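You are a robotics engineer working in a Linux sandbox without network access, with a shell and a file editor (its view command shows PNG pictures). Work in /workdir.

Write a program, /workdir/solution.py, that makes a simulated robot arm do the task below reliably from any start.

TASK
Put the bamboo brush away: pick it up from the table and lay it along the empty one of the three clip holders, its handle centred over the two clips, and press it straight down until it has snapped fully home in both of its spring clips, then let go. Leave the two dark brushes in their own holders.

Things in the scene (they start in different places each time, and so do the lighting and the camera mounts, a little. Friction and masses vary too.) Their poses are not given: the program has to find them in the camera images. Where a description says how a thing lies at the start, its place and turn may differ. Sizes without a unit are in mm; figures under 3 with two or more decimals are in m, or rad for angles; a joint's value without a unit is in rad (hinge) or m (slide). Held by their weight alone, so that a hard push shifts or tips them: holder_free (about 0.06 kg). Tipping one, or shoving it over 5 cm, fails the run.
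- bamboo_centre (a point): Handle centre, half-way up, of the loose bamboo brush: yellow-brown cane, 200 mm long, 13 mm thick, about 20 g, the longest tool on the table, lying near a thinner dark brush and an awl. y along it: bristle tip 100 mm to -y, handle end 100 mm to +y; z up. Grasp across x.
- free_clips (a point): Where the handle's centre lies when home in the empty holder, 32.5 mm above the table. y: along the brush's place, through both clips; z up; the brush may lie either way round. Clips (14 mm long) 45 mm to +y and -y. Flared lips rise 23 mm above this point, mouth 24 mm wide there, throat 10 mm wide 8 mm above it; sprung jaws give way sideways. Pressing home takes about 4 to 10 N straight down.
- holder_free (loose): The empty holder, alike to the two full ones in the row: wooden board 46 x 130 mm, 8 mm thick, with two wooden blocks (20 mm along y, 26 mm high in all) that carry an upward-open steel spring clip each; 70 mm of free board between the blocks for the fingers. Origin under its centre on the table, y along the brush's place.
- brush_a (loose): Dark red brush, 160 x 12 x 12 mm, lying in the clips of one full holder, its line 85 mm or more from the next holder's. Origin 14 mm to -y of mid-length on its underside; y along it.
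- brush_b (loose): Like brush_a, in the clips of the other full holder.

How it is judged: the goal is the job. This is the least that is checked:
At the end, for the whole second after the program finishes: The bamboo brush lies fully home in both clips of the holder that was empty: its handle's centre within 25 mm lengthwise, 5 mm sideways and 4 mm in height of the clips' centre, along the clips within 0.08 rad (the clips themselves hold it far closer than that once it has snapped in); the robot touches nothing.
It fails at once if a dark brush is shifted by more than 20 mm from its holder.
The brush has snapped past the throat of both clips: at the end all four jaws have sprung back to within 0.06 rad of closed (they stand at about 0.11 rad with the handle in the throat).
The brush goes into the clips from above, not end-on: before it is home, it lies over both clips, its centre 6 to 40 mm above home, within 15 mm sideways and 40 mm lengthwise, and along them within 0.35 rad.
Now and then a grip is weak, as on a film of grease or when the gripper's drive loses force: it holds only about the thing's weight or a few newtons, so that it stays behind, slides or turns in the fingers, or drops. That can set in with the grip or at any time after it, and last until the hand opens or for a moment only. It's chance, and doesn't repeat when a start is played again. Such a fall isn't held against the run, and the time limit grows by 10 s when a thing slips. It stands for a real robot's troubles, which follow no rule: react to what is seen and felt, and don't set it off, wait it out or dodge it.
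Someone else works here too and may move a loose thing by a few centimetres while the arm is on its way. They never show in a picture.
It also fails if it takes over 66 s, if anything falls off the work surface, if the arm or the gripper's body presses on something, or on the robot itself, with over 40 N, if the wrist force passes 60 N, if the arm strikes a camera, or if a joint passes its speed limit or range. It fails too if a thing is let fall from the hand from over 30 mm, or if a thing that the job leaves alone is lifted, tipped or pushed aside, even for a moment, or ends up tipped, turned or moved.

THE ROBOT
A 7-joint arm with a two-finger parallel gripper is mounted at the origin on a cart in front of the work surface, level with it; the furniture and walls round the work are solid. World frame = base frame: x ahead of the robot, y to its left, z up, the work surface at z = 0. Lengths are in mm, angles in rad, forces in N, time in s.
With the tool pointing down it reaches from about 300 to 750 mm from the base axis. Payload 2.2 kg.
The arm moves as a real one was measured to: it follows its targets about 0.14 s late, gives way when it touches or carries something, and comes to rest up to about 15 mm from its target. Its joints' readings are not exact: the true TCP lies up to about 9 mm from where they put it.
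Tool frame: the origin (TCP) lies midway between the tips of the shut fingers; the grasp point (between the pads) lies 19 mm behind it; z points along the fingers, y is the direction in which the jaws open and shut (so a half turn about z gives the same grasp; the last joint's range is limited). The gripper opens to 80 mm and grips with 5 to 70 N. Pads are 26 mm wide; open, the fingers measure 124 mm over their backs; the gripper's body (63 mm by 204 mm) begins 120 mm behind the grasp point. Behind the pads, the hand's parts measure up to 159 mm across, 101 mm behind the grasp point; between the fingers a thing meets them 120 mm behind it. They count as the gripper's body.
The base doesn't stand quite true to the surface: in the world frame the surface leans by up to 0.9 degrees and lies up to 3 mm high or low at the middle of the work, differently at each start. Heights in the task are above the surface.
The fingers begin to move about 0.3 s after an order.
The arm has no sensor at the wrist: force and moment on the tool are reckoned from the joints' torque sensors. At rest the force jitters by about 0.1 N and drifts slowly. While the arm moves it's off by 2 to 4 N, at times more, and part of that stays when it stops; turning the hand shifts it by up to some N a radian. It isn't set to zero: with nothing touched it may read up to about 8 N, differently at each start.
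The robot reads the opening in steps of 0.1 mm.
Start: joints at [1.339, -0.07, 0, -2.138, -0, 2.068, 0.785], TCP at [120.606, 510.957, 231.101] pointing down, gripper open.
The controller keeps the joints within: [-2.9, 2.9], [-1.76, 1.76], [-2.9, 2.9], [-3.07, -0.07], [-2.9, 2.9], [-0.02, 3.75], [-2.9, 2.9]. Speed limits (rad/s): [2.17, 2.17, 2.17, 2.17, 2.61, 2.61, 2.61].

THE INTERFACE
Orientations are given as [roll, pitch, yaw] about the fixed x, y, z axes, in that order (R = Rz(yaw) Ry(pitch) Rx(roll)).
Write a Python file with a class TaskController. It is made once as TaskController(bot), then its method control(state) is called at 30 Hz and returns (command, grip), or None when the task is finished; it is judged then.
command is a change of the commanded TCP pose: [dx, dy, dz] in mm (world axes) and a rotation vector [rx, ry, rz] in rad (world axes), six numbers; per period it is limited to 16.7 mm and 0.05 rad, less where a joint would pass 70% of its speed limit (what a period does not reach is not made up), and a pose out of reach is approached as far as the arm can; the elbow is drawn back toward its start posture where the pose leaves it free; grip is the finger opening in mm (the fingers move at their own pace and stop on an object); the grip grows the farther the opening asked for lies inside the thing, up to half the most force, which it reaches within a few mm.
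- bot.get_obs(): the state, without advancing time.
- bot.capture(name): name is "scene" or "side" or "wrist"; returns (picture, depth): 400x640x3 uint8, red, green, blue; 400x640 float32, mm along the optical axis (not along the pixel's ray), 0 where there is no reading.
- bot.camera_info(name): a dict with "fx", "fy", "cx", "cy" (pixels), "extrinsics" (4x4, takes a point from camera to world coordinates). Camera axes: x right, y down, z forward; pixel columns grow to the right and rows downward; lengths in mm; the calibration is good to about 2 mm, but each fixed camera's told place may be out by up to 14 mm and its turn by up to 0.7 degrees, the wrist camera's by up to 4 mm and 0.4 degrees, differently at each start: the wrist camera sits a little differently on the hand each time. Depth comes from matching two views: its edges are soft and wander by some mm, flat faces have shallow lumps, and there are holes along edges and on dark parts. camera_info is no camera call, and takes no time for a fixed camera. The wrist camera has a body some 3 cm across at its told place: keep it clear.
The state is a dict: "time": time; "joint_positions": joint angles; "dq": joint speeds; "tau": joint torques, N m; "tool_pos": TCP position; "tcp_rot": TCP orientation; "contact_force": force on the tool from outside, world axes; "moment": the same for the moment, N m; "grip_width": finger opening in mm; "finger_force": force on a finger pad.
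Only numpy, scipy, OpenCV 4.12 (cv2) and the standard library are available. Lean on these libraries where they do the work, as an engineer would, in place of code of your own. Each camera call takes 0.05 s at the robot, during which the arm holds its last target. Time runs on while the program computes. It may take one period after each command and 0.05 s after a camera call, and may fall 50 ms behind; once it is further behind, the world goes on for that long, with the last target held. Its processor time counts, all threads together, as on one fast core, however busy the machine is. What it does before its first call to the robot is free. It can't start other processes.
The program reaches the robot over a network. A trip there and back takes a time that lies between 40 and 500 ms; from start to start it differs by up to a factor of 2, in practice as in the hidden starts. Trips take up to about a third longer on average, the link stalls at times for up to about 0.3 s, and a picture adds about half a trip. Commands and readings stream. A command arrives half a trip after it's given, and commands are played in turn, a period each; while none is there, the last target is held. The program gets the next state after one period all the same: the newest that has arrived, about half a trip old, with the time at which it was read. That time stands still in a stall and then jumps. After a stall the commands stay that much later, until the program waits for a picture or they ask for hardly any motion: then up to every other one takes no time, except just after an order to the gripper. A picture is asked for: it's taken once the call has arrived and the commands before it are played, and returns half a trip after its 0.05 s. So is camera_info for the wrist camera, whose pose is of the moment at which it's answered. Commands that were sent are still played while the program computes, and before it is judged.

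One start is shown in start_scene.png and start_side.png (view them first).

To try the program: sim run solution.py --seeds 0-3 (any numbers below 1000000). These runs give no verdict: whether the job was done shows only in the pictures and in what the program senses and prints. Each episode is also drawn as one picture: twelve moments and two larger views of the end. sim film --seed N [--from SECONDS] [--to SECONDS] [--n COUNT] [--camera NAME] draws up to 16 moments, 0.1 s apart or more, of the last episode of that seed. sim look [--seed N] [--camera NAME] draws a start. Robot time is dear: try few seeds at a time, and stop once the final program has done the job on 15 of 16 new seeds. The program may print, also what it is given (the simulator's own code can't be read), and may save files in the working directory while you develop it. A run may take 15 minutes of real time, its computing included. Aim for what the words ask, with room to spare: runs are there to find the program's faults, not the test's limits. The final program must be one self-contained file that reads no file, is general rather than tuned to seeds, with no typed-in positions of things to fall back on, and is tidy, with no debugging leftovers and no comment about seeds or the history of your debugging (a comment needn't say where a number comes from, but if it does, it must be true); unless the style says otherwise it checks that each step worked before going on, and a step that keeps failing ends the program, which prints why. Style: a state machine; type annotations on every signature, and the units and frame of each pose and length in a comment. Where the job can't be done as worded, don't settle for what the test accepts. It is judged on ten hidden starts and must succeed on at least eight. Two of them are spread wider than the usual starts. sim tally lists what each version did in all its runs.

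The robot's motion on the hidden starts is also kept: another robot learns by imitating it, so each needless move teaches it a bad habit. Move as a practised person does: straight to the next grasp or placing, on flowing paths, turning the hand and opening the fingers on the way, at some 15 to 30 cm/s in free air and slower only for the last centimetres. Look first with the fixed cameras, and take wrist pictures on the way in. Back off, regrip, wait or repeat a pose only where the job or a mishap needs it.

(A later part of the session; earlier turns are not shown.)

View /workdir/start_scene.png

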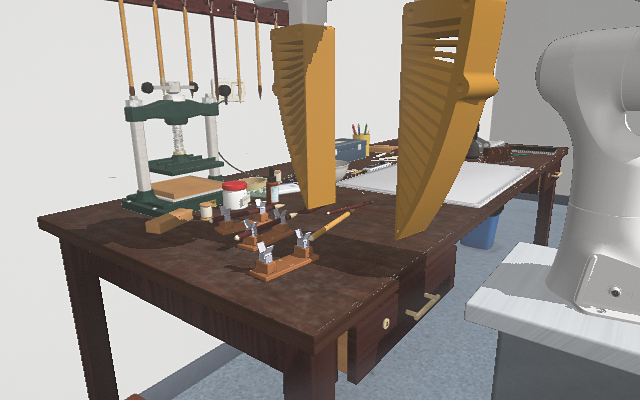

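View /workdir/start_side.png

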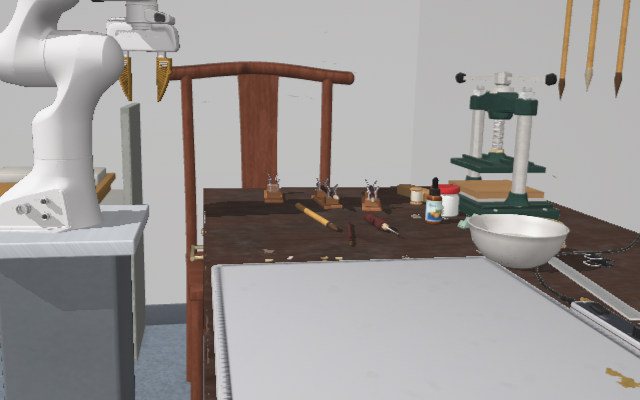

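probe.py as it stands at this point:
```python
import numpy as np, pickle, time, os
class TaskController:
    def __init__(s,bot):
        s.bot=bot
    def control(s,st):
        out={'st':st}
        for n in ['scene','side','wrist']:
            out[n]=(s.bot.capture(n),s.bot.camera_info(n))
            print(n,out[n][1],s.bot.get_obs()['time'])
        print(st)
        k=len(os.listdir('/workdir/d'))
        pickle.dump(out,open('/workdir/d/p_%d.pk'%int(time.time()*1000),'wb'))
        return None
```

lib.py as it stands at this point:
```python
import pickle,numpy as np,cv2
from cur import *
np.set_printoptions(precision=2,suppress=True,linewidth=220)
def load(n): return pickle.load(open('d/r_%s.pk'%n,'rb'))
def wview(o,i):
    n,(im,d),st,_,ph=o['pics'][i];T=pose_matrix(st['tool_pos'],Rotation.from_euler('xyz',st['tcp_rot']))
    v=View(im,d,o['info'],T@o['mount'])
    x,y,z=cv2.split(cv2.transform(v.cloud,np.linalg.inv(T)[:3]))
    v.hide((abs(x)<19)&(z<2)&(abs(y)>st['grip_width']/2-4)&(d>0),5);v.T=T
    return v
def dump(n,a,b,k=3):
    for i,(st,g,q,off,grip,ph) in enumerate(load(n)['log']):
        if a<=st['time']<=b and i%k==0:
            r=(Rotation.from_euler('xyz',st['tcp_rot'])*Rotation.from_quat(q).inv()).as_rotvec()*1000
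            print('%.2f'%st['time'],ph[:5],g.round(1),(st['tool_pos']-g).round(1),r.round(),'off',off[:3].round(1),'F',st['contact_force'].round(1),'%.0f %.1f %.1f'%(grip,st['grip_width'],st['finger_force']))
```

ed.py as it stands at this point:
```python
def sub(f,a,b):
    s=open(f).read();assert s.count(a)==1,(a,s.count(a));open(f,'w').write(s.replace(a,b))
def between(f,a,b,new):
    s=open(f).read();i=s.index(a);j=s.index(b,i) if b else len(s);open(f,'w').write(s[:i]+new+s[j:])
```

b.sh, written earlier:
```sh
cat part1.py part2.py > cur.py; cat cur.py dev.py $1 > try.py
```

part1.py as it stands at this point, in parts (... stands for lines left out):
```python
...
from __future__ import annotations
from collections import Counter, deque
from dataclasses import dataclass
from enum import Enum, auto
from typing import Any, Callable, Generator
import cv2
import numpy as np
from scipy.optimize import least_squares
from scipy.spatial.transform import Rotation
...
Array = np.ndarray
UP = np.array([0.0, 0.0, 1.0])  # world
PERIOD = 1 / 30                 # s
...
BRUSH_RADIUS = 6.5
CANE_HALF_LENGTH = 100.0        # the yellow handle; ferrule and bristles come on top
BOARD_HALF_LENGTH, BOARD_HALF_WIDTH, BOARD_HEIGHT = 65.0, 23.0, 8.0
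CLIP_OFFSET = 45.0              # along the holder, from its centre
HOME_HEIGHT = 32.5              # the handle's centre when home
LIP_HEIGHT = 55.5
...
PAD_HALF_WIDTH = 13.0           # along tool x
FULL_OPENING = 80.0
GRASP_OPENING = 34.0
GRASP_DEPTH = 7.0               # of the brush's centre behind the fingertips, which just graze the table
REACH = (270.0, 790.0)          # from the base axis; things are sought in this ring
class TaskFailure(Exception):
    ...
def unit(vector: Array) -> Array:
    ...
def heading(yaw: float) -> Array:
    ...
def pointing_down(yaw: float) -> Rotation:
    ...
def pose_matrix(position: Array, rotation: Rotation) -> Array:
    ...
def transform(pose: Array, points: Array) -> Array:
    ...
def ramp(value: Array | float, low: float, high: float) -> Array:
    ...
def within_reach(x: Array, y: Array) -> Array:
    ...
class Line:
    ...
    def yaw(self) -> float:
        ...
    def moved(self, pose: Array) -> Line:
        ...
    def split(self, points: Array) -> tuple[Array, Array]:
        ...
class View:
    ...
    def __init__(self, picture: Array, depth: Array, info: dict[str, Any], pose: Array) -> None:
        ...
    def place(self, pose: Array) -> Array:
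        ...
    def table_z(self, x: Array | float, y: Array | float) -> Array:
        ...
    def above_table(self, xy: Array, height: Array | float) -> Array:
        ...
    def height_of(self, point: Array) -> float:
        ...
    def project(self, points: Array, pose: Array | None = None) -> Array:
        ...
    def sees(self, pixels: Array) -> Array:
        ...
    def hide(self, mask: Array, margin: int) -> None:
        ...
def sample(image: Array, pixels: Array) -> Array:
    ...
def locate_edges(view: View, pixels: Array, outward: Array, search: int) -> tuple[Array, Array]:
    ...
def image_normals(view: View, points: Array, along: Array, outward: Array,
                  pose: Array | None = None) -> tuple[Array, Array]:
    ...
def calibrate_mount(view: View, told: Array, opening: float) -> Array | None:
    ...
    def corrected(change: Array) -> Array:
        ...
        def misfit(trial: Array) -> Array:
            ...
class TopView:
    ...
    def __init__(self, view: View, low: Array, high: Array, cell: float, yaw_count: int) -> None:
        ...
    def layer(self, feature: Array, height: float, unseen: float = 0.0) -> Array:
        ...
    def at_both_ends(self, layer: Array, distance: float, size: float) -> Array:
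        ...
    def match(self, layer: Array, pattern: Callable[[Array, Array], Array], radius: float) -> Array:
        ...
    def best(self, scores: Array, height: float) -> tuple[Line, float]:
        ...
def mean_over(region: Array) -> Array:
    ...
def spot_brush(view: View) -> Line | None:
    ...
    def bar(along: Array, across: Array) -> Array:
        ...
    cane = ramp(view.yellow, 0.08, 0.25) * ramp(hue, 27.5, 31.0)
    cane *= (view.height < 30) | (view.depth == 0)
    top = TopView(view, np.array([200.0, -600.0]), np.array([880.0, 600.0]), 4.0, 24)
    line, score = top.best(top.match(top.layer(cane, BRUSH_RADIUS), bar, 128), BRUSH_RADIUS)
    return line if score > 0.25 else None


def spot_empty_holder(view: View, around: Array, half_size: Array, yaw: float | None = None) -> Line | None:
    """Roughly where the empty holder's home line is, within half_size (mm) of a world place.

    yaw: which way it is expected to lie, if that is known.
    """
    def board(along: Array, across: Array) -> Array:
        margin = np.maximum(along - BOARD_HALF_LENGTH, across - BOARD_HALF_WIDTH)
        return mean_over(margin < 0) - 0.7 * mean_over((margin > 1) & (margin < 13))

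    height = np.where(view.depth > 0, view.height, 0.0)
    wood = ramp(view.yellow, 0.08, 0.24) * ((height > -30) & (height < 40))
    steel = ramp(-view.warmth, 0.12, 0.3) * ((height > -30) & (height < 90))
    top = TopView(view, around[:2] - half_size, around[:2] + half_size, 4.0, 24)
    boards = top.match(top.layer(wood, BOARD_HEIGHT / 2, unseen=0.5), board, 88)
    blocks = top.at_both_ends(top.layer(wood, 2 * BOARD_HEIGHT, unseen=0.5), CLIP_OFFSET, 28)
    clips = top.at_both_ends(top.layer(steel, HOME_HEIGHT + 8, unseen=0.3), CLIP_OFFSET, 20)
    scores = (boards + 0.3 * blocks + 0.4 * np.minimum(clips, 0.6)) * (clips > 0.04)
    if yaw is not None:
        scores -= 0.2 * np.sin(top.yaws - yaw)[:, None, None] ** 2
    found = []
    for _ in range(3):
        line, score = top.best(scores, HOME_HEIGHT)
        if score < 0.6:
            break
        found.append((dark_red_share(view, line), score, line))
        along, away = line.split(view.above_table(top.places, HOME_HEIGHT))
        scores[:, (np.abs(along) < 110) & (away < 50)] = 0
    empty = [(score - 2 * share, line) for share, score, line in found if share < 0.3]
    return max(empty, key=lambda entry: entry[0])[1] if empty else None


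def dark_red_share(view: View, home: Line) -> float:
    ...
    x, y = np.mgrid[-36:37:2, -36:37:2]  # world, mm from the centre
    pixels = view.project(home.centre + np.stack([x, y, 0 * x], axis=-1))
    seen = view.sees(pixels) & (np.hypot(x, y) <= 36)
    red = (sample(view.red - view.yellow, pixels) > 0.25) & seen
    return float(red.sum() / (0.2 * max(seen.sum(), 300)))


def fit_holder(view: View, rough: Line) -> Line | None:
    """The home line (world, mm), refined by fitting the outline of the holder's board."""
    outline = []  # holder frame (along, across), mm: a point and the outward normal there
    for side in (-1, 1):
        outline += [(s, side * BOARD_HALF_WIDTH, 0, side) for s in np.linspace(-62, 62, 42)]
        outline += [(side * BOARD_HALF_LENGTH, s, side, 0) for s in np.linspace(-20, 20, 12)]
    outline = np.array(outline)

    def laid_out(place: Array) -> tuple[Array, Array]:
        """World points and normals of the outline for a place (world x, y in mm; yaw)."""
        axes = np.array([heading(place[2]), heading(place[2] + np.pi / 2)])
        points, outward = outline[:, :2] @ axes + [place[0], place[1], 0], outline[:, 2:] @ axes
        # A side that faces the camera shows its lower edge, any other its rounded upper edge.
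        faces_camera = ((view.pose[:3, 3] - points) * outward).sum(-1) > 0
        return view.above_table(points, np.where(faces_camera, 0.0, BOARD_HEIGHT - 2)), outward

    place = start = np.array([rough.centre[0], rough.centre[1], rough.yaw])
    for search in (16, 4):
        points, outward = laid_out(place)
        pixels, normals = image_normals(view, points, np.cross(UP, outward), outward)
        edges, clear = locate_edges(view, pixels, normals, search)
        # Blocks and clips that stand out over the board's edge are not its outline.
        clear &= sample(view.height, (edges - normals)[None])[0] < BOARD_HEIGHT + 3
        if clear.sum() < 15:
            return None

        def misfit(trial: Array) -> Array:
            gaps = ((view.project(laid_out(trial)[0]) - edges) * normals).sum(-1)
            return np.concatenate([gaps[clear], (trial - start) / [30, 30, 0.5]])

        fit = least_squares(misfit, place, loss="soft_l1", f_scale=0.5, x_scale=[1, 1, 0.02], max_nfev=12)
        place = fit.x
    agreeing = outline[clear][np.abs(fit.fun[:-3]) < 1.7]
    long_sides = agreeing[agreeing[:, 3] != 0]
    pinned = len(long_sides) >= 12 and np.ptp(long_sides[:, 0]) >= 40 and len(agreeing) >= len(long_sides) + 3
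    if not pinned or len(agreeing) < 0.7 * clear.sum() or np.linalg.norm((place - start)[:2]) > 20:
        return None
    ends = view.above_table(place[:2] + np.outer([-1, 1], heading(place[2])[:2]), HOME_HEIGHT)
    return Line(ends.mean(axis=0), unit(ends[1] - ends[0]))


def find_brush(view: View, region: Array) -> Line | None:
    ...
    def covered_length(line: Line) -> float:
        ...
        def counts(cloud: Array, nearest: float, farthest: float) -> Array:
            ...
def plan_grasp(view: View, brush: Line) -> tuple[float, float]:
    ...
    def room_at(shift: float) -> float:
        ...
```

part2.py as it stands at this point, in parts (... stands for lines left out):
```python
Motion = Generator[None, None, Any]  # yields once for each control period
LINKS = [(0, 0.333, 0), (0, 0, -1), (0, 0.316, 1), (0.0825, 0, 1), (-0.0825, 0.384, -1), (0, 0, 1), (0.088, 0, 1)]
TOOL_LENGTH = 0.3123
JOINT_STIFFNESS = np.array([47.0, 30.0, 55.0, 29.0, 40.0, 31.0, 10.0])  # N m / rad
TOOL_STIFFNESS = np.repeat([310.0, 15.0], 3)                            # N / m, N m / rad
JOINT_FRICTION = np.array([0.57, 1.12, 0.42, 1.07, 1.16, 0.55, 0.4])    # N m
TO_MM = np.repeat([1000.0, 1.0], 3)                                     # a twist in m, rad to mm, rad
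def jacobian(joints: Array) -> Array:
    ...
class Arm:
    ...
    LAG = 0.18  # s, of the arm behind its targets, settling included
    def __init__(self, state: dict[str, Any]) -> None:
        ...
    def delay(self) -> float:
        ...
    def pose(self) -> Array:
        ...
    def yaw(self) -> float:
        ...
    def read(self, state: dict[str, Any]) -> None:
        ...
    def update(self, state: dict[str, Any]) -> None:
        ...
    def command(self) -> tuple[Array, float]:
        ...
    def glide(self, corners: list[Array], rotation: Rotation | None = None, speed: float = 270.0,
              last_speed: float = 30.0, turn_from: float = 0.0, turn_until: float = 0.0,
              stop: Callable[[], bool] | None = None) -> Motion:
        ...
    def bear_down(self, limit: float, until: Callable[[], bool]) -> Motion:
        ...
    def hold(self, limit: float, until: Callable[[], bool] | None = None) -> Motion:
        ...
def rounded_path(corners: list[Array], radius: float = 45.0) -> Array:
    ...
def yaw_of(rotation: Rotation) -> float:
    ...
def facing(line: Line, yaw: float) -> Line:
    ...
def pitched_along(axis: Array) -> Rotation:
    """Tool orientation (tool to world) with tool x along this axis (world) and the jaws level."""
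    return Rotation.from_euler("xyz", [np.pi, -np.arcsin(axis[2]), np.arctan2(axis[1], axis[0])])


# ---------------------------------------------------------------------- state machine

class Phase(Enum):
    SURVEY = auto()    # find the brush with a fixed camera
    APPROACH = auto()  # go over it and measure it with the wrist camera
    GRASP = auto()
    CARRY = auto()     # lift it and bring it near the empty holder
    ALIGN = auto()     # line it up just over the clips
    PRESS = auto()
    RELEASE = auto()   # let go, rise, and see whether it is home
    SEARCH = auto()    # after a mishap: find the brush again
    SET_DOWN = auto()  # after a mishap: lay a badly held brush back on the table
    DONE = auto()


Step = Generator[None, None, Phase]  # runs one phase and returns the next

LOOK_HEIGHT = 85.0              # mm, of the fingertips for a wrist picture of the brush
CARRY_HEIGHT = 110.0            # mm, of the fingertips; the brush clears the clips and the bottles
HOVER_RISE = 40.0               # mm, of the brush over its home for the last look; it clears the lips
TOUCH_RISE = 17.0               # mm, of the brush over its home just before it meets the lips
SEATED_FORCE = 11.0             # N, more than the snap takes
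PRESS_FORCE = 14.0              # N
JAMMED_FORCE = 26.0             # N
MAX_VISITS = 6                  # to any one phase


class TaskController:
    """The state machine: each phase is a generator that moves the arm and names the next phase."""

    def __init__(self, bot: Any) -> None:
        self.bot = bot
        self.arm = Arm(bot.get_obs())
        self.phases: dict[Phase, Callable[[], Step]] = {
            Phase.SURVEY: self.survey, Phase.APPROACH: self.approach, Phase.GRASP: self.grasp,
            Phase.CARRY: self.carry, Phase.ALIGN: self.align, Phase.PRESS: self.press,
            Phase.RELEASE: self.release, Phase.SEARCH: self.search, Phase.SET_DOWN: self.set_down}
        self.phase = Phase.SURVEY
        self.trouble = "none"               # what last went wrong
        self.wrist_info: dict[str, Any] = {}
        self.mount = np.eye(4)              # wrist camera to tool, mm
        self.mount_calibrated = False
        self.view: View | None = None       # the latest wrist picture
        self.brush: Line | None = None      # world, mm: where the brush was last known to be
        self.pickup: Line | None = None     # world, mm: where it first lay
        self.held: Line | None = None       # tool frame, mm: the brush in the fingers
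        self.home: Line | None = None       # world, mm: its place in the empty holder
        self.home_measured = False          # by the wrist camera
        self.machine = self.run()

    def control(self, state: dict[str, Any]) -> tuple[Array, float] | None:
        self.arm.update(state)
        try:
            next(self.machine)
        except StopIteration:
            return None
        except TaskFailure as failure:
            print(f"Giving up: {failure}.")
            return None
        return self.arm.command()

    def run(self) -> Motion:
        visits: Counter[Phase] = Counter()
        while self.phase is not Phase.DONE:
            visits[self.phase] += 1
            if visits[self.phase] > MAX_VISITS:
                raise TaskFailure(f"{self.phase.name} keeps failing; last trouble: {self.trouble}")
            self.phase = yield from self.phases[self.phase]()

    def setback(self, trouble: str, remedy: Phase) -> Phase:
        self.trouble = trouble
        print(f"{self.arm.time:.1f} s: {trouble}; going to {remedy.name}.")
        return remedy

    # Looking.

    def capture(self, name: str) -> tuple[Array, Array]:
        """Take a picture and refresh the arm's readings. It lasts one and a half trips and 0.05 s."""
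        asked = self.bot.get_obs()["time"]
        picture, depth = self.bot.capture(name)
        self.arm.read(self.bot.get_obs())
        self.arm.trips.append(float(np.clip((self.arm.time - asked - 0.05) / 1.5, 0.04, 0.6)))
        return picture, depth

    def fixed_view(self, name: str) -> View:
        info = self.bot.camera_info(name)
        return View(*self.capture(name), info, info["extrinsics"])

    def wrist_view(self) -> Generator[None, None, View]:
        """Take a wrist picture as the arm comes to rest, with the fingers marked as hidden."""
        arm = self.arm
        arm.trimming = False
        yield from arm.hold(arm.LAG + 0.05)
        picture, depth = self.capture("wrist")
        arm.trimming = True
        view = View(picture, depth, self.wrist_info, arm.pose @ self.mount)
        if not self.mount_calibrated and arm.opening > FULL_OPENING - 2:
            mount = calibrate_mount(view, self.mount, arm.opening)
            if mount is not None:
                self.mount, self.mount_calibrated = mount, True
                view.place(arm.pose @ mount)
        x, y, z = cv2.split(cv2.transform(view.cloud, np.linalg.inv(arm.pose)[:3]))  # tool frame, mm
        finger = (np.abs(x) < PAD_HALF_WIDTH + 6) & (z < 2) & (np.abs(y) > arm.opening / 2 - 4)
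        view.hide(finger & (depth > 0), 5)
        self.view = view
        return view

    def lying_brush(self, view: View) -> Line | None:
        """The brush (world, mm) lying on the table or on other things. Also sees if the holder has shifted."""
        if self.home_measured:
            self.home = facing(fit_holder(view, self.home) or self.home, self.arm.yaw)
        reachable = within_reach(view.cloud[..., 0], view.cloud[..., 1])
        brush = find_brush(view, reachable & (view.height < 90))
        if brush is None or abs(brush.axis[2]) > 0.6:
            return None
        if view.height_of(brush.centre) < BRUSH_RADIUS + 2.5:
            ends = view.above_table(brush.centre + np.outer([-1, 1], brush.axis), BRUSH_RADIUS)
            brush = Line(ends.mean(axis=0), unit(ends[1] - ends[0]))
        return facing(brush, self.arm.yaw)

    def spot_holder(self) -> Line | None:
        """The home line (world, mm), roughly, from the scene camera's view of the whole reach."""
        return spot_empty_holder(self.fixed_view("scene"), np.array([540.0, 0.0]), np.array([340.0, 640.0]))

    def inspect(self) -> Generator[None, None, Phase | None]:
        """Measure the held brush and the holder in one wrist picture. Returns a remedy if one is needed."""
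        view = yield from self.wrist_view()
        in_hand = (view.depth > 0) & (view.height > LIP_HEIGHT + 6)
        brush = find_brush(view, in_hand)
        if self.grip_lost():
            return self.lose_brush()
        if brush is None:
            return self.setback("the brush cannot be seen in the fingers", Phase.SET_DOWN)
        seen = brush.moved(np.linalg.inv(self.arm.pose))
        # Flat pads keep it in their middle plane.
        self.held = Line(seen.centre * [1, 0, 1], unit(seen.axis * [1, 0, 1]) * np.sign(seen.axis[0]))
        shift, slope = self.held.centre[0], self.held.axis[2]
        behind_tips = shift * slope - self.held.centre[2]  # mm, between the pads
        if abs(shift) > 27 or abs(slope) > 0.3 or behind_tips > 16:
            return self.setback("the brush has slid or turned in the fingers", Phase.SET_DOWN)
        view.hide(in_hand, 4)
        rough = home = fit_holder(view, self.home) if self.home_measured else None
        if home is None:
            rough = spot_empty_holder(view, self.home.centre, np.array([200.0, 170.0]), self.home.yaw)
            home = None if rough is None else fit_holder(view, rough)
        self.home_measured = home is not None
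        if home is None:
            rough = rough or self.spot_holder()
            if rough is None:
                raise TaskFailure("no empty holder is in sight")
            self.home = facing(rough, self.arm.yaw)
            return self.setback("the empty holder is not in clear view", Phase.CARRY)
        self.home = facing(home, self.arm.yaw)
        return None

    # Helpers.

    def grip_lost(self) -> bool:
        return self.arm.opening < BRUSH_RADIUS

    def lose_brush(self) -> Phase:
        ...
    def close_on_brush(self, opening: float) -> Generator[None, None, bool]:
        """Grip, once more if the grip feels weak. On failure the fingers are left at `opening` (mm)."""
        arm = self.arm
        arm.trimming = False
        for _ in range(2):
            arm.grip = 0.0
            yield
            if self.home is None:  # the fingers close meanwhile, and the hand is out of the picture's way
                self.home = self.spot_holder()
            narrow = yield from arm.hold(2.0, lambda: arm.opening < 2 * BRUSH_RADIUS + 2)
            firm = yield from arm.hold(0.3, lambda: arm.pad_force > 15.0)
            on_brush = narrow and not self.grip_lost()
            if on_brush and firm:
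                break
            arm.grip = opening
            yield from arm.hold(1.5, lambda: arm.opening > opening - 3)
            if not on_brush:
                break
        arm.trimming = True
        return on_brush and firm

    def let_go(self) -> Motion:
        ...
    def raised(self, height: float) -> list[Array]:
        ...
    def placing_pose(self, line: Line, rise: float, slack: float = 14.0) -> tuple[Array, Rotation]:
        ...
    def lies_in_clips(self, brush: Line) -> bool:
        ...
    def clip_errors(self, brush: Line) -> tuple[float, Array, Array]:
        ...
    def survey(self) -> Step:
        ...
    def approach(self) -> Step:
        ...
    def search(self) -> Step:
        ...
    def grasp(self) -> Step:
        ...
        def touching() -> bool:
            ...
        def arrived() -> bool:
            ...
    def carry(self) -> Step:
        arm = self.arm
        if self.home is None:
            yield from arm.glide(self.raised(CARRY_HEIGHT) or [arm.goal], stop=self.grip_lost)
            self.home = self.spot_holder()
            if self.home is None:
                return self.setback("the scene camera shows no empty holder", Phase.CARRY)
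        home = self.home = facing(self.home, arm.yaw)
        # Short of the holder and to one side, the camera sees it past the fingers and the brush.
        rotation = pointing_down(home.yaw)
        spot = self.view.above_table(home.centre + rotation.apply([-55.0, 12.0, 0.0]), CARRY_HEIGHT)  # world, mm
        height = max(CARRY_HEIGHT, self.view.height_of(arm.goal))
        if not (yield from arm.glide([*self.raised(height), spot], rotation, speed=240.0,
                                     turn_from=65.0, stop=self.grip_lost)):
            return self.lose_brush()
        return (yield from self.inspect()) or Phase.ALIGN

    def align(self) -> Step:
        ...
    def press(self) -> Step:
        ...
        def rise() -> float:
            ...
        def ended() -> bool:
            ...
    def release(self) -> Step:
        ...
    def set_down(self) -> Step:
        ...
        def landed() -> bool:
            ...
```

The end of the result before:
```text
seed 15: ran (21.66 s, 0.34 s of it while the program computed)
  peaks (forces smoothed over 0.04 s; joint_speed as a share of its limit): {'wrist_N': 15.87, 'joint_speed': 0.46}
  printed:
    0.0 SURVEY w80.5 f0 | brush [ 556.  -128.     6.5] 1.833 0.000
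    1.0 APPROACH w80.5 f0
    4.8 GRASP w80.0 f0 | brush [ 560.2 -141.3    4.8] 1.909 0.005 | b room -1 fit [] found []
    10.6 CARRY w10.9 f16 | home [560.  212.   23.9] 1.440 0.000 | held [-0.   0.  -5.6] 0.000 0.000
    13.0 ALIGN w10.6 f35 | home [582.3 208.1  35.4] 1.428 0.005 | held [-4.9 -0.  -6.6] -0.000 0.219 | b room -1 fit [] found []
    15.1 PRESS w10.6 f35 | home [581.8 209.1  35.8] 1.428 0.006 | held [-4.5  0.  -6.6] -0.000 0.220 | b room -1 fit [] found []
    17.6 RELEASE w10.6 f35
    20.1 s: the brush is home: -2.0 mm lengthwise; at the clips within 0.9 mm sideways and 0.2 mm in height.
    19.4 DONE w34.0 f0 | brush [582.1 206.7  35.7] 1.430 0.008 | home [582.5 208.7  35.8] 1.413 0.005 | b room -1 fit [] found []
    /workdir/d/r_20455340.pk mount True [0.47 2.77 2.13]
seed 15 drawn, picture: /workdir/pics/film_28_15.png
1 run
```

```bash
cd /workdir; sim run solution.py --seeds 100-107
```

```text
seed 100: ran (13.75 s, 0.73 s of it while the program computed)
  peaks (forces smoothed over 0.04 s; joint_speed as a share of its limit): {'wrist_N': 1.44, 'joint_speed': 0.37}
  printed:
    8.8 s: the scene camera shows no empty holder; going to CARRY.
    9.6 s: the scene camera shows no empty holder; going to CARRY.
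    10.2 s: the scene camera shows no empty holder; going to CARRY.
    10.9 s: the scene camera shows no empty holder; going to CARRY.
    11.6 s: the scene camera shows no empty holder; going to CARRY.
    12.2 s: the scene camera shows no empty holder; going to CARRY.
    Giving up: CARRY keeps failing; last trouble: the scene camera shows no empty holder.
seed 101: ran (17.86 s, 0.22 s of it while the program computed)
  peaks (forces smoothed over 0.04 s; joint_speed as a share of its limit): {'wrist_N': 17.38, 'joint_speed': 0.33}
  printed:
    16.4 s: the brush is home: -0.4 mm lengthwise; at the clips within 0.7 mm sideways and 0.3 mm in height.
seed 102: ran (18.49 s, 0.35 s of it while the program computed)
  peaks (forces smoothed over 0.04 s; joint_speed as a share of its limit): {'wrist_N': 17.52, 'joint_speed': 0.45}; upsets: ['bamboo was moved 26 mm at 3.9 s']
  printed:
    17.0 s: the brush is home: -1.9 mm lengthwise; at the clips within 1.0 mm sideways and 0.2 mm in height.
seed 103: ran (16.06 s, 0.28 s of it while the program computed)
  peaks (forces smoothed over 0.04 s; joint_speed as a share of its limit): {'wrist_N': 16.13, 'joint_speed': 0.41}; upsets: ['bamboo was moved 18 mm at 3.0 s']
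  printed:
    14.7 s: the brush is home: -2.2 mm lengthwise; at the clips within 1.9 mm sideways and 0.3 mm in height.
seed 104: ran (16.94 s, 0.27 s of it while the program computed)
  peaks (forces smoothed over 0.04 s; joint_speed as a share of its limit): {'wrist_N': 17.43, 'joint_speed': 0.41}
  printed:
    15.5 s: the brush is home: -0.8 mm lengthwise; at the clips within 0.7 mm sideways and 0.2 mm in height.
seed 105: ran (16.9 s, 0.25 s of it while the program computed)
  peaks (forces smoothed over 0.04 s; joint_speed as a share of its limit): {'wrist_N': 16.95, 'joint_speed': 0.41}; upsets: ['bamboo was moved 29 mm at 3.5 s']
  printed:
    15.5 s: the brush is home: -0.9 mm lengthwise; at the clips within 2.1 mm sideways and 0.3 mm in height.
seed 106: ran (17.64 s, 0.27 s of it while the program computed)
  peaks (forces smoothed over 0.04 s; joint_speed as a share of its limit): {'wrist_N': 18.01, 'joint_speed': 0.33}
  printed:
    16.2 s: the brush is home: -0.1 mm lengthwise; at the clips within 1.0 mm sideways and 0.5 mm in height.
seed 107: ran (17.62 s, 0.33 s of it while the program computed)
  peaks (forces smoothed over 0.04 s; joint_speed as a share of its limit): {'wrist_N': 17.73, 'joint_speed': 0.32}
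  printed:
    16.1 s: the brush is home: -1.6 mm lengthwise; at the clips within 1.2 mm sideways and 0.6 mm in height.
seed 100 drawn, picture: /workdir/pics/film_36_100.png
seed 101 drawn, picture: /workdir/pics/film_36_101.png
seed 102 drawn, picture: /workdir/pics/film_36_102.png
seed 103 drawn, picture: /workdir/pics/film_36_103.png
seed 104 drawn, picture: /workdir/pics/film_36_104.png
seed 105 drawn, picture: /workdir/pics/film_36_105.png
seed 106 drawn, picture: /workdir/pics/film_36_106.png
seed 107 drawn, picture: /workdir/pics/film_36_107.png
8 run
```

```bash
cd /workdir; rm -f d/p_*x; ls d/p_* > before.txt; sim run probe.py --seeds 100 >/dev/null; f=$(ls -t d/p_* | head -1); cp $f d/s100.pk; python3 - <<'E'
from lib import *
import cur
o=pickle.load(open('d/s100.pk','rb'));(im,d),ci=o['scene'];v=View(im,d,ci,ci['extrinsics'])
od=cur.dark_red_share
def dr(v,l):
    r=od(v,l);print(r,l);return r
cur.dark_red_share=dr
print(spot_empty_holder(v,np.array([540.,0]),np.array([340.,640])))
w=(ramp(v.yellow,.08,.24)*255).astype('u1');s=(ramp(-v.warmth,.12,.3)*255).astype('u1');r=((v.red-v.yellow>.25)*255).astype('u1')
cv2.imwrite('a.png',cv2.resize(np.vstack([np.hstack([im[...,::-1],cv2.merge([s,w,w|r])]),np.hstack([o['side'][0][0][...,::-1],o['wrist'][0][0][...,::-1]])]),None,fx=1.5,fy=1.5))
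E
```

View /workdir/a.png

View /workdir/pics/film_36_100.png

```text
1.7046580773042614 Line(centre=array([544.  , 172.  ,  41.57]), axis=array([0., 1., 0.]))
0.6491575817641229 Line(centre=array([408. , 172. ,  42.6]), axis=array([-0.26,  0.97,  0.  ]))
0.0 Line(centre=array([596.  ,  88.  ,  41.58]), axis=array([-0.87,  0.5 ,  0.  ]))
Line(centre=array([596.  ,  88.  ,  41.58]), axis=array([-0.87,  0.5 ,  0.  ]))
```

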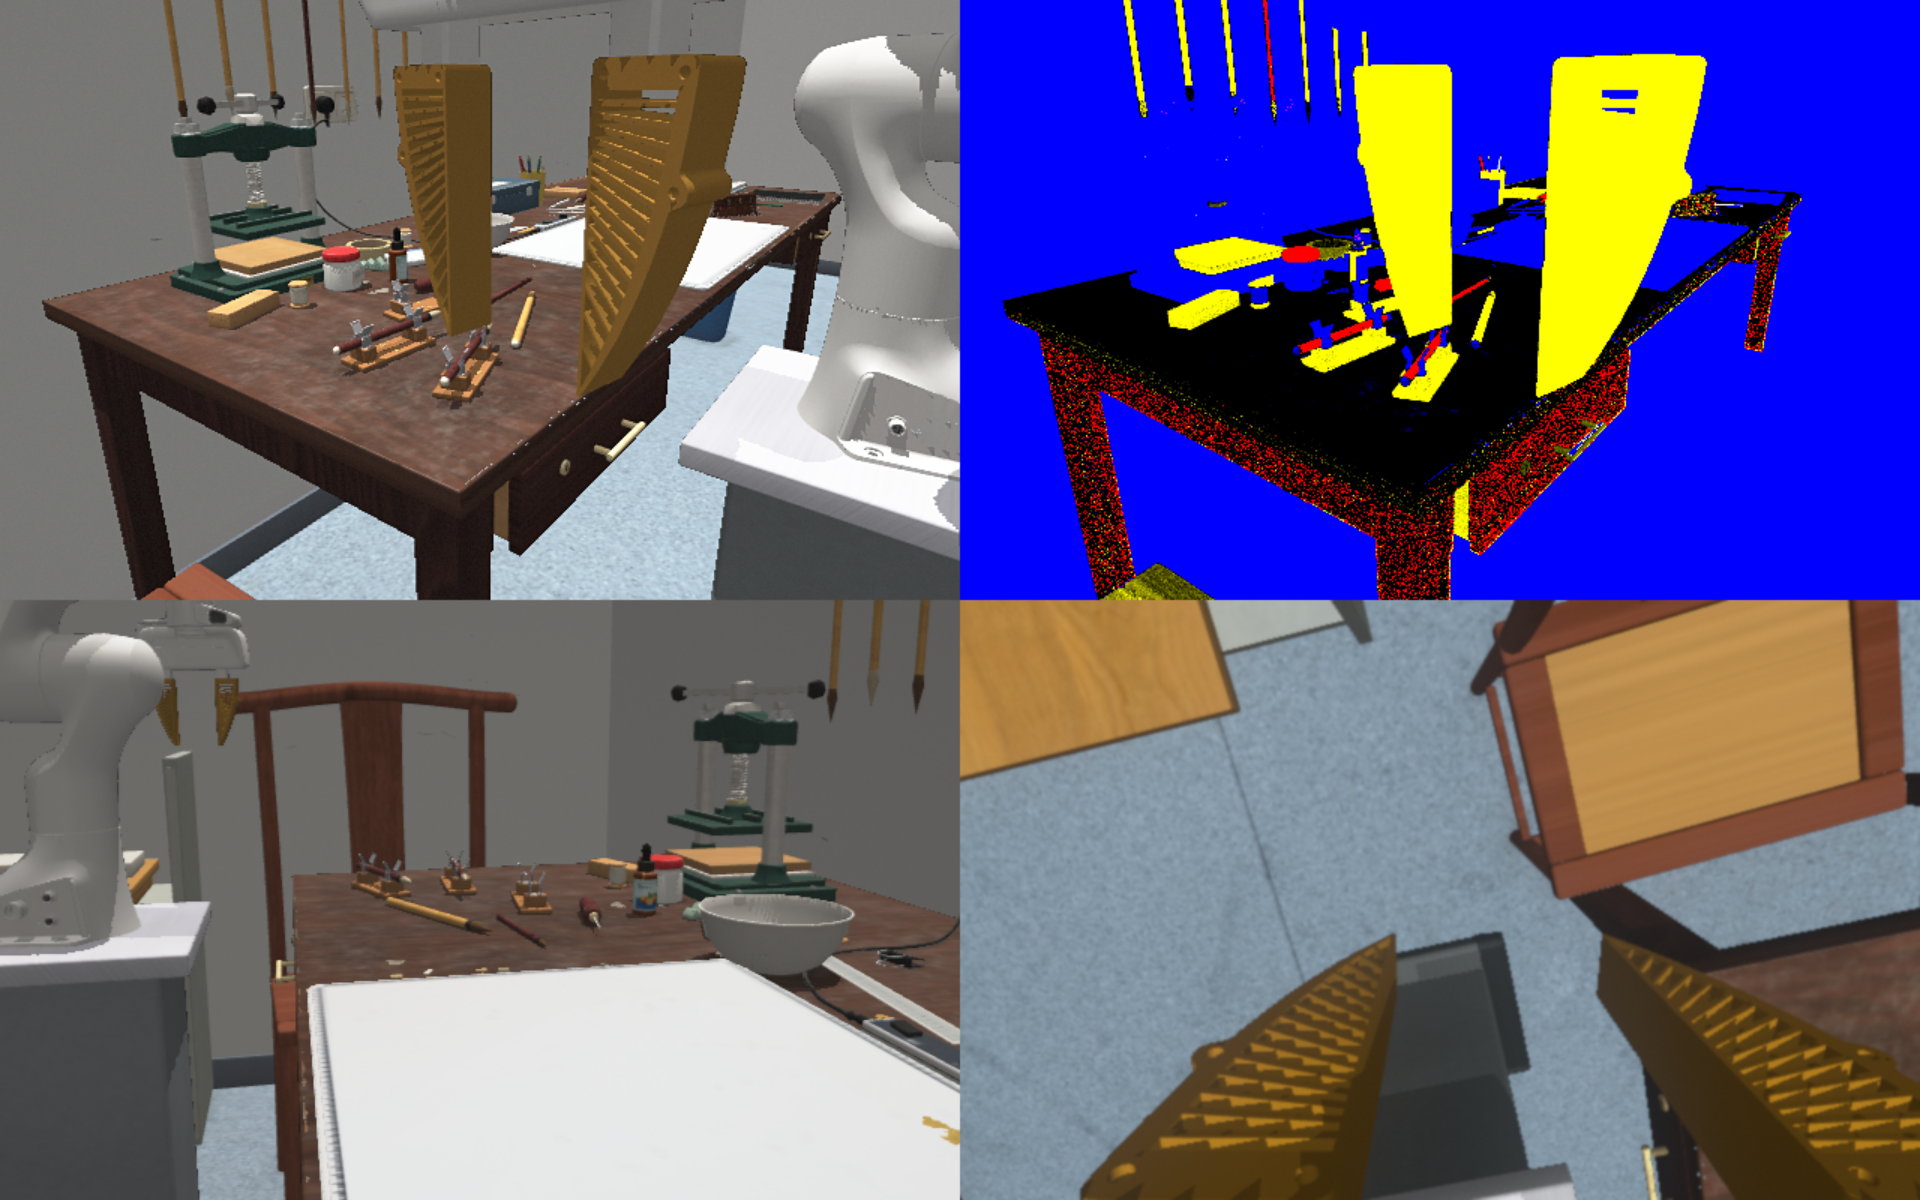

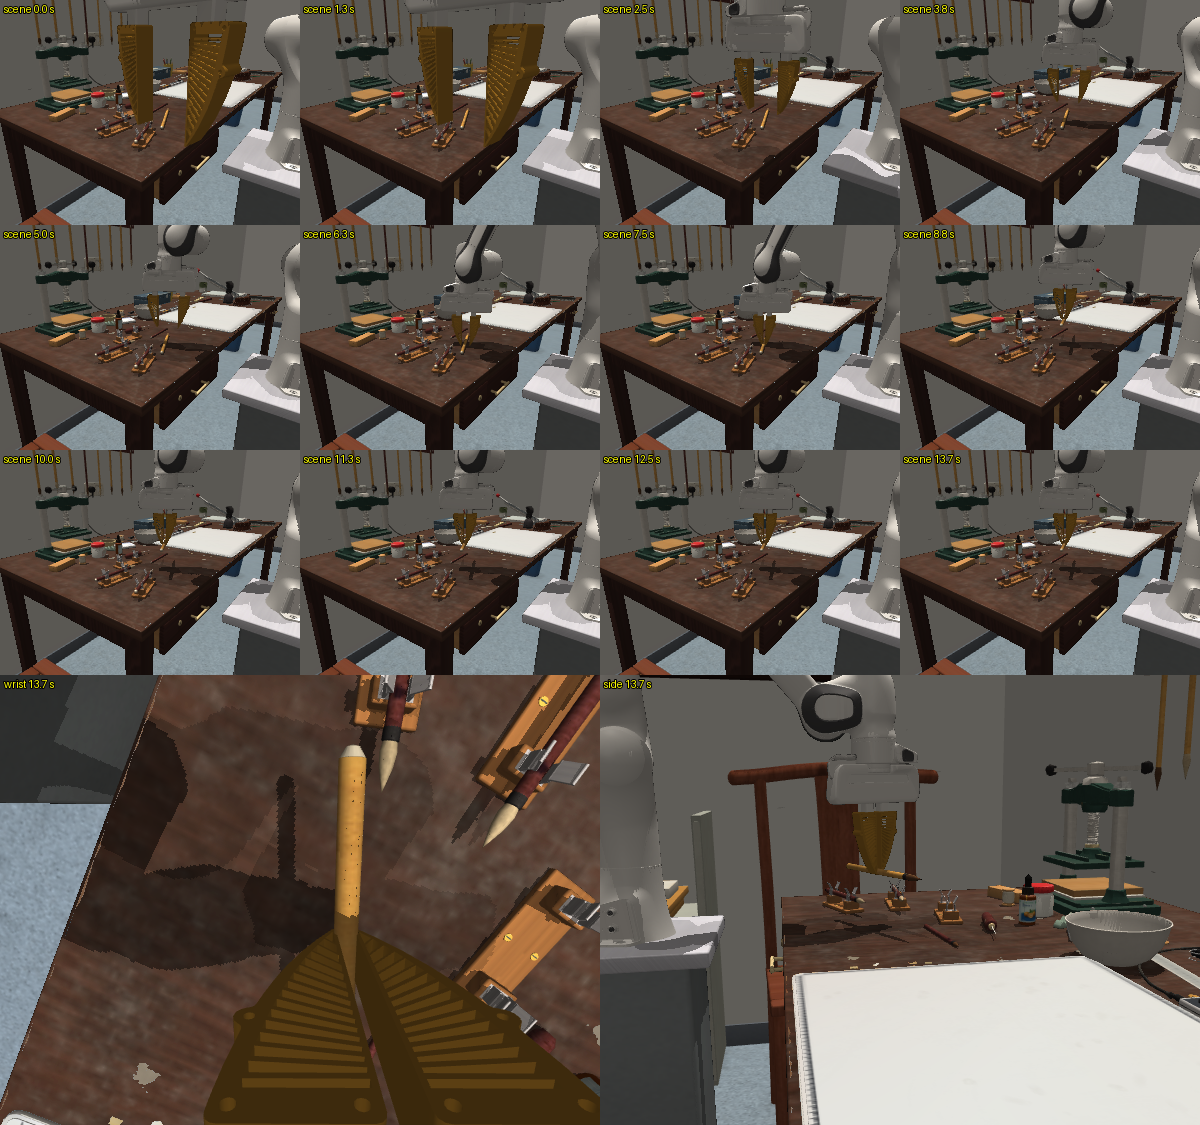

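```bash
cd /workdir; python3 - <<'E'
from ed import *
f='part1.py'
between(f,"def spot_empty_holder","    def board(",'''def spot_holders(view: View, around: Array, half_size: Array, yaw: float | None = None) -> list[tuple[Line, float]]:
    """The holders within half_size (mm) of a world place, the likeliest to be the empty one first.

    Gives each one's rough home line (world, mm) and how full it looks, from 0 to 1.
    yaw: which way the empty one is expected to lie, if that is known.
    """
''')
between(f,"        found.append((dark_red","def fit_holder",'''        found.append((line, fullness(view, line), score))
        along, away = line.split(view.above_table(top.places, HOME_HEIGHT))
        scores[:, (np.abs(along) < 110) & (away < 50)] = 0
    return [(line, full) for line, full, score in sorted(found, key=lambda entry: 1.5 * entry[1] - entry[2])]


def fullness(view: View, home: Line) -> float:
    """The share of a home line's visible length along which a dark red brush shows."""
    stations = np.arange(-72.0, 73.0, 4.0)  # mm, along the holder
    stations = stations[np.abs(np.abs(stations) - CLIP_OFFSET) > 10]
    along, across = np.meshgrid(stations, np.arange(-16.0, 17.0, 2.0), indexing="ij")
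    pixels = view.project(home.centre + along[..., None] * home.axis + across[..., None] * np.cross(UP, home.axis))
    seen = view.sees(pixels)
    red = ((sample(view.red - view.yellow, pixels) > 0.22) & seen).sum(axis=1) >= 2
    telling = red | (seen & (np.abs(across) <= 4)).any(axis=1)
    return float(red.sum() / telling.sum()) if telling.sum() >= 5 else 0.2  # cannot tell


''')
f='part2.py'
between(f,"    def spot_holder(","    def inspect",'''    def list_holders(self, camera: str) -> None:
        """Note the holders that a fixed camera sees anywhere in reach, and head for the emptiest."""
        holders = spot_holders(self.fixed_view(camera), np.array([540.0, 0.0]), np.array([340.0, 640.0]))
        self.holders = deque(line for line, _ in holders)
        self.home = self.holders[0] if self.holders else None

''')
between(f,"        rough = home = fit_holder","    # Helpers.",'''        home = fit_holder(view, self.home) if self.home_measured else None
        if home is None:
            holders = spot_holders(view, self.home.centre, np.array([240.0, 170.0]), self.home.yaw)
            empty = [line for line, full in holders if full < 0.35]
            home = next(filter(None, (fit_holder(view, line) for line in empty)), None)
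            if home is None:
                self.home_measured = False
                if not empty:
                    self.holders.rotate(-1)
                self.home = (empty or self.holders)[0]
                self.look_height = min(self.look_height + 50, CARRY_HEIGHT + 100)
                return self.setback("no empty holder is in clear view", Phase.CARRY)
        self.home, self.home_measured = facing(home, self.arm.yaw), True
        return None

''')
sub(f,"                self.home = self.spot_holder()\n            narrow","                self.list_holders(\"scene\")\n            narrow")
between(f,"        if self.home is None:\n            yield from arm.glide(self.raised","        height = max(CARRY_HEIGHT",'''        for camera in ("scene", "side"):
            if self.home is None:
                yield from arm.glide(self.raised(CARRY_HEIGHT) or [arm.goal])
                self.list_holders(camera)
        if self.home is None:
            raise TaskFailure("the fixed cameras show no holder")
        home = self.home = facing(self.home, arm.yaw)
        # Short of the holder and to one side, the camera is over it and sees it past fingers and brush.
        rotation = pointing_down(home.yaw)
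        spot = self.view.above_table(home.centre + rotation.apply([-55.0, 24.0, 0.0]), self.look_height)  # world, mm
''')
sub(f,'''        self.home: Line | None = None ''','''        self.holders: deque[Line] = deque()  # world, mm: as a fixed camera sees them
        self.look_height = CARRY_HEIGHT     # mm, of the fingertips for the first picture of the holder
        self.home: Line | None = None ''')
E
sh b.sh; cat > t11.py <<'E'
from lib import *
import glob
for f in sorted(glob.glob('d/r_*.pk')):
    n=f[4:-3]
    if int(n)<19100000: continue
    o=load(n);L=[l for l in o['log'] if l[5]=='PRESS']
    if not L: continue
    g=L[-1][1];y=yaw_of(Rotation.from_quat(L[-1][2]));done=set()
    for i,p in enumerate(o['pics']):
        if p[0]=='wrist':
            if p[4]!='CARRY':continue
            v=wview(o,i);v.hide((v.depth>0)&(v.height>61.5),4);H=spot_holders(v,g+[15,-20,0],np.array([240.,170]),y+.1)
        else:
            v=View(*p[1],p[3],p[3]['extrinsics']);H=spot_holders(v,np.array([540.,0]),np.array([340.,640]))
        print(n,p[0],H and ((H[0][0].centre-g)[:2].round(),round(H[0][0].yaw-y,2)),[round(x[1],2) for x in H])
E
python3 t11.py | sort -k2,2 -s; sim run try.py --seeds 100
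```

```text
19147866 scene (array([-14.,  -5.]), 0.02) [0.0, 0.89, 1.0]
19152208 scene (array([-8., 13.]), -0.03) [0.0, 0.19, 0.96]
19154462 scene (array([-14.,   9.]), -0.0) [0.0, 1.0, 1.0]
19166960 scene (array([-12.,   8.]), -0.0) [0.0, 0.78, 0.93]
19818313 scene (array([ 6., 15.]), 0.05) [0.0, 0.89, 0.96]
19818833 scene (array([ 1., 12.]), 0.07) [0.0, 0.93, 0.96]
19821309 scene (array([-19.,   7.]), -0.04) [0.0, 0.96, 1.0]
19827452 scene (array([ 4., -2.]), 0.05) [0.0, 0.04, 0.93]
19827452 scene (array([ 4., -2.]), 0.05) [0.0, 0.89, 0.96]
19847318 scene (array([-8.,  9.]), 0.11) [0.0, 0.7, 0.7]
19847318 scene (array([-8.,  9.]), 0.11) [0.0, 0.67, 0.7]
19849726 scene (array([-19.,  12.]), 0.05) [0.0, 0.96, 1.0]
19849726 scene (array([-19.,  12.]), 0.05) [0.0, 1.0, 1.0]
20083937 scene (array([-10.,   4.]), 0.01) [0.0, 0.96, 1.0]
20145497 scene (array([-9., 11.]), 0.11) [0.0, 0.3, 1.0]
20216203 scene (array([-21.,  13.]), -0.19) [0.07, 0.96, 0.93]
20288895 scene (array([-9., 18.]), 0.03) [0.0, 0.26, 0.7]
20455340 scene (array([-23.,  -3.]), 0.01) [0.0, 0.89, 0.93]
19147866 side (array([-10.,   7.]), 0.02) [0.0, 0.48, 0.85]
19152208 side (array([4., 9.]), -0.03) [0.0, 0.52, 0.81]
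19154462 side (array([ -6., -23.]), -0.0) [0.0, 0.56, 0.89]
19166960 side (array([-16., -16.]), -0.13) [0.0, 0.33, 0.59]
19818313 side (array([ 2., 11.]), 0.05) [0.0, 0.44, 0.59]
19818833 side (array([-15., -12.]), -0.06) [0.0, 0.7, 0.78]
19821309 side (array([-263.,  179.]), -0.04) [0.37, 0.26]
19827452 side (array([ -0., -30.]), 0.05) [0.0, 0.48, 0.48]
19847318 side (array([-8.,  9.]), -0.02) [0.0, 0.0]
19849726 side (array([-19.,   8.]), 0.05) [0.0, 0.3, 0.3]
20083937 side (array([-10.,   4.]), 0.01) [0.0, 0.0, 0.0]
20145497 side (array([-41., -65.]), -0.28) [0.19, 0.48, 0.67]
20216203 side (array([-9., -7.]), 0.08) [0.0, 0.48, 0.52]
20288895 side (array([-17.,  -2.]), 0.03) [0.0, 0.33, 0.7]
20455340 side (array([-7.,  5.]), 0.01) [0.0, 0.59, 0.78]
19147866 wrist (array([-1.,  2.]), 0.02) [0.0, 0.14, 0.78]
19152208 wrist (array([-1., -2.]), -0.03) [0.0, 0.88]
19154462 wrist (array([-1., -2.]), -0.0) [0.2, 0.2, 1.0]
19154462 wrist (array([-1., -6.]), -0.0) [0.0, 0.2, 1.0]
19166960 wrist (array([-1.,  2.]), -0.0) [0.2, 0.89]
19818313 wrist (array([-1., -2.]), 0.05) [0.0, 0.81]
19818833 wrist (array([-1., -2.]), 0.07) [0.0, 0.93]
19821309 wrist (array([-1., -2.]), 0.09) [0.0, 0.2]
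19827452 wrist (array([-1., -2.]), 0.05) [0.0, 1.0]
19847318 wrist (array([-1., -2.]), -0.02) [0.0, 0.96, 0.93]
19849726 wrist (array([-1.,  2.]), 0.05) [0.0, 0.93, 1.0]
20083937 wrist (array([-1.,  2.]), 0.01) [0.0, 0.2, 1.0]
20083937 wrist (array([-1.,  2.]), 0.01) [0.0, 0.2, 0.95]
20145497 wrist (array([-1.,  2.]), 0.11) [0.0, 0.96]
20216203 wrist (array([-1.,  2.]), 0.08) [0.0, 0.93, 0.88]
20216203 wrist (array([-1.,  2.]), 0.08) [0.0, 0.93, 0.88]
20288895 wrist (array([-1.,  2.]), 0.03) [0.0, 1.0, 1.0]
20288895 wrist (array([-1.,  2.]), 0.03) [0.0, 0.96, 1.0]
20455340 wrist (array([-1., -6.]), 0.01) [0.0, 0.93]
seed 100: ran (17.27 s, 0.18 s of it while the program computed)
  peaks (forces smoothed over 0.04 s; joint_speed as a share of its limit): {'wrist_N': 16.67, 'joint_speed': 0.37}
  printed:
    0.0 SURVEY w80.5 f0 | brush [448.  -20.    6.5] 1.963 0.000
    0.8 APPROACH w80.5 f0
    4.0 GRASP w80.0 f0 | brush [463.9 -31.2   9.4] 2.033 -0.006 | b room -1 fit [] found []
    7.2 CARRY w10.6 f35 | home [628.   12.   41.7] 1.309 0.000 | held [-0.   0.  -6.4] 0.000 0.000
    9.3 ALIGN w10.6 f35 | home [628.4   8.1  34.9] 1.435 -0.005 | held [ 1.4  0.  -6.6] -0.000 0.002 | b room -1 fit [] found []
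    11.2 PRESS w10.6 f35 | home [628.1   8.2  34.9] 1.425 -0.007 | held [ 1.3  0.  -6.5] -0.000 0.001 | b room -1 fit [] found []
    13.5 RELEASE w10.7 f35
    15.8 s: the brush is home: +0.8 mm lengthwise; at the clips within 1.9 mm sideways and 0.2 mm in height.
    15.2 DONE w34.0 f0 | brush [628.7   8.1  34.9] 1.436 -0.005 | home [627.9   7.5  35. ] 1.410 -0.009 | b room -1 fit [] found []
    /workdir/d/r_20696316.pk mount True [4.18 0.3  0.14]
seed 100 drawn, picture: /workdir/pics/film_38_100.png
1 run
```

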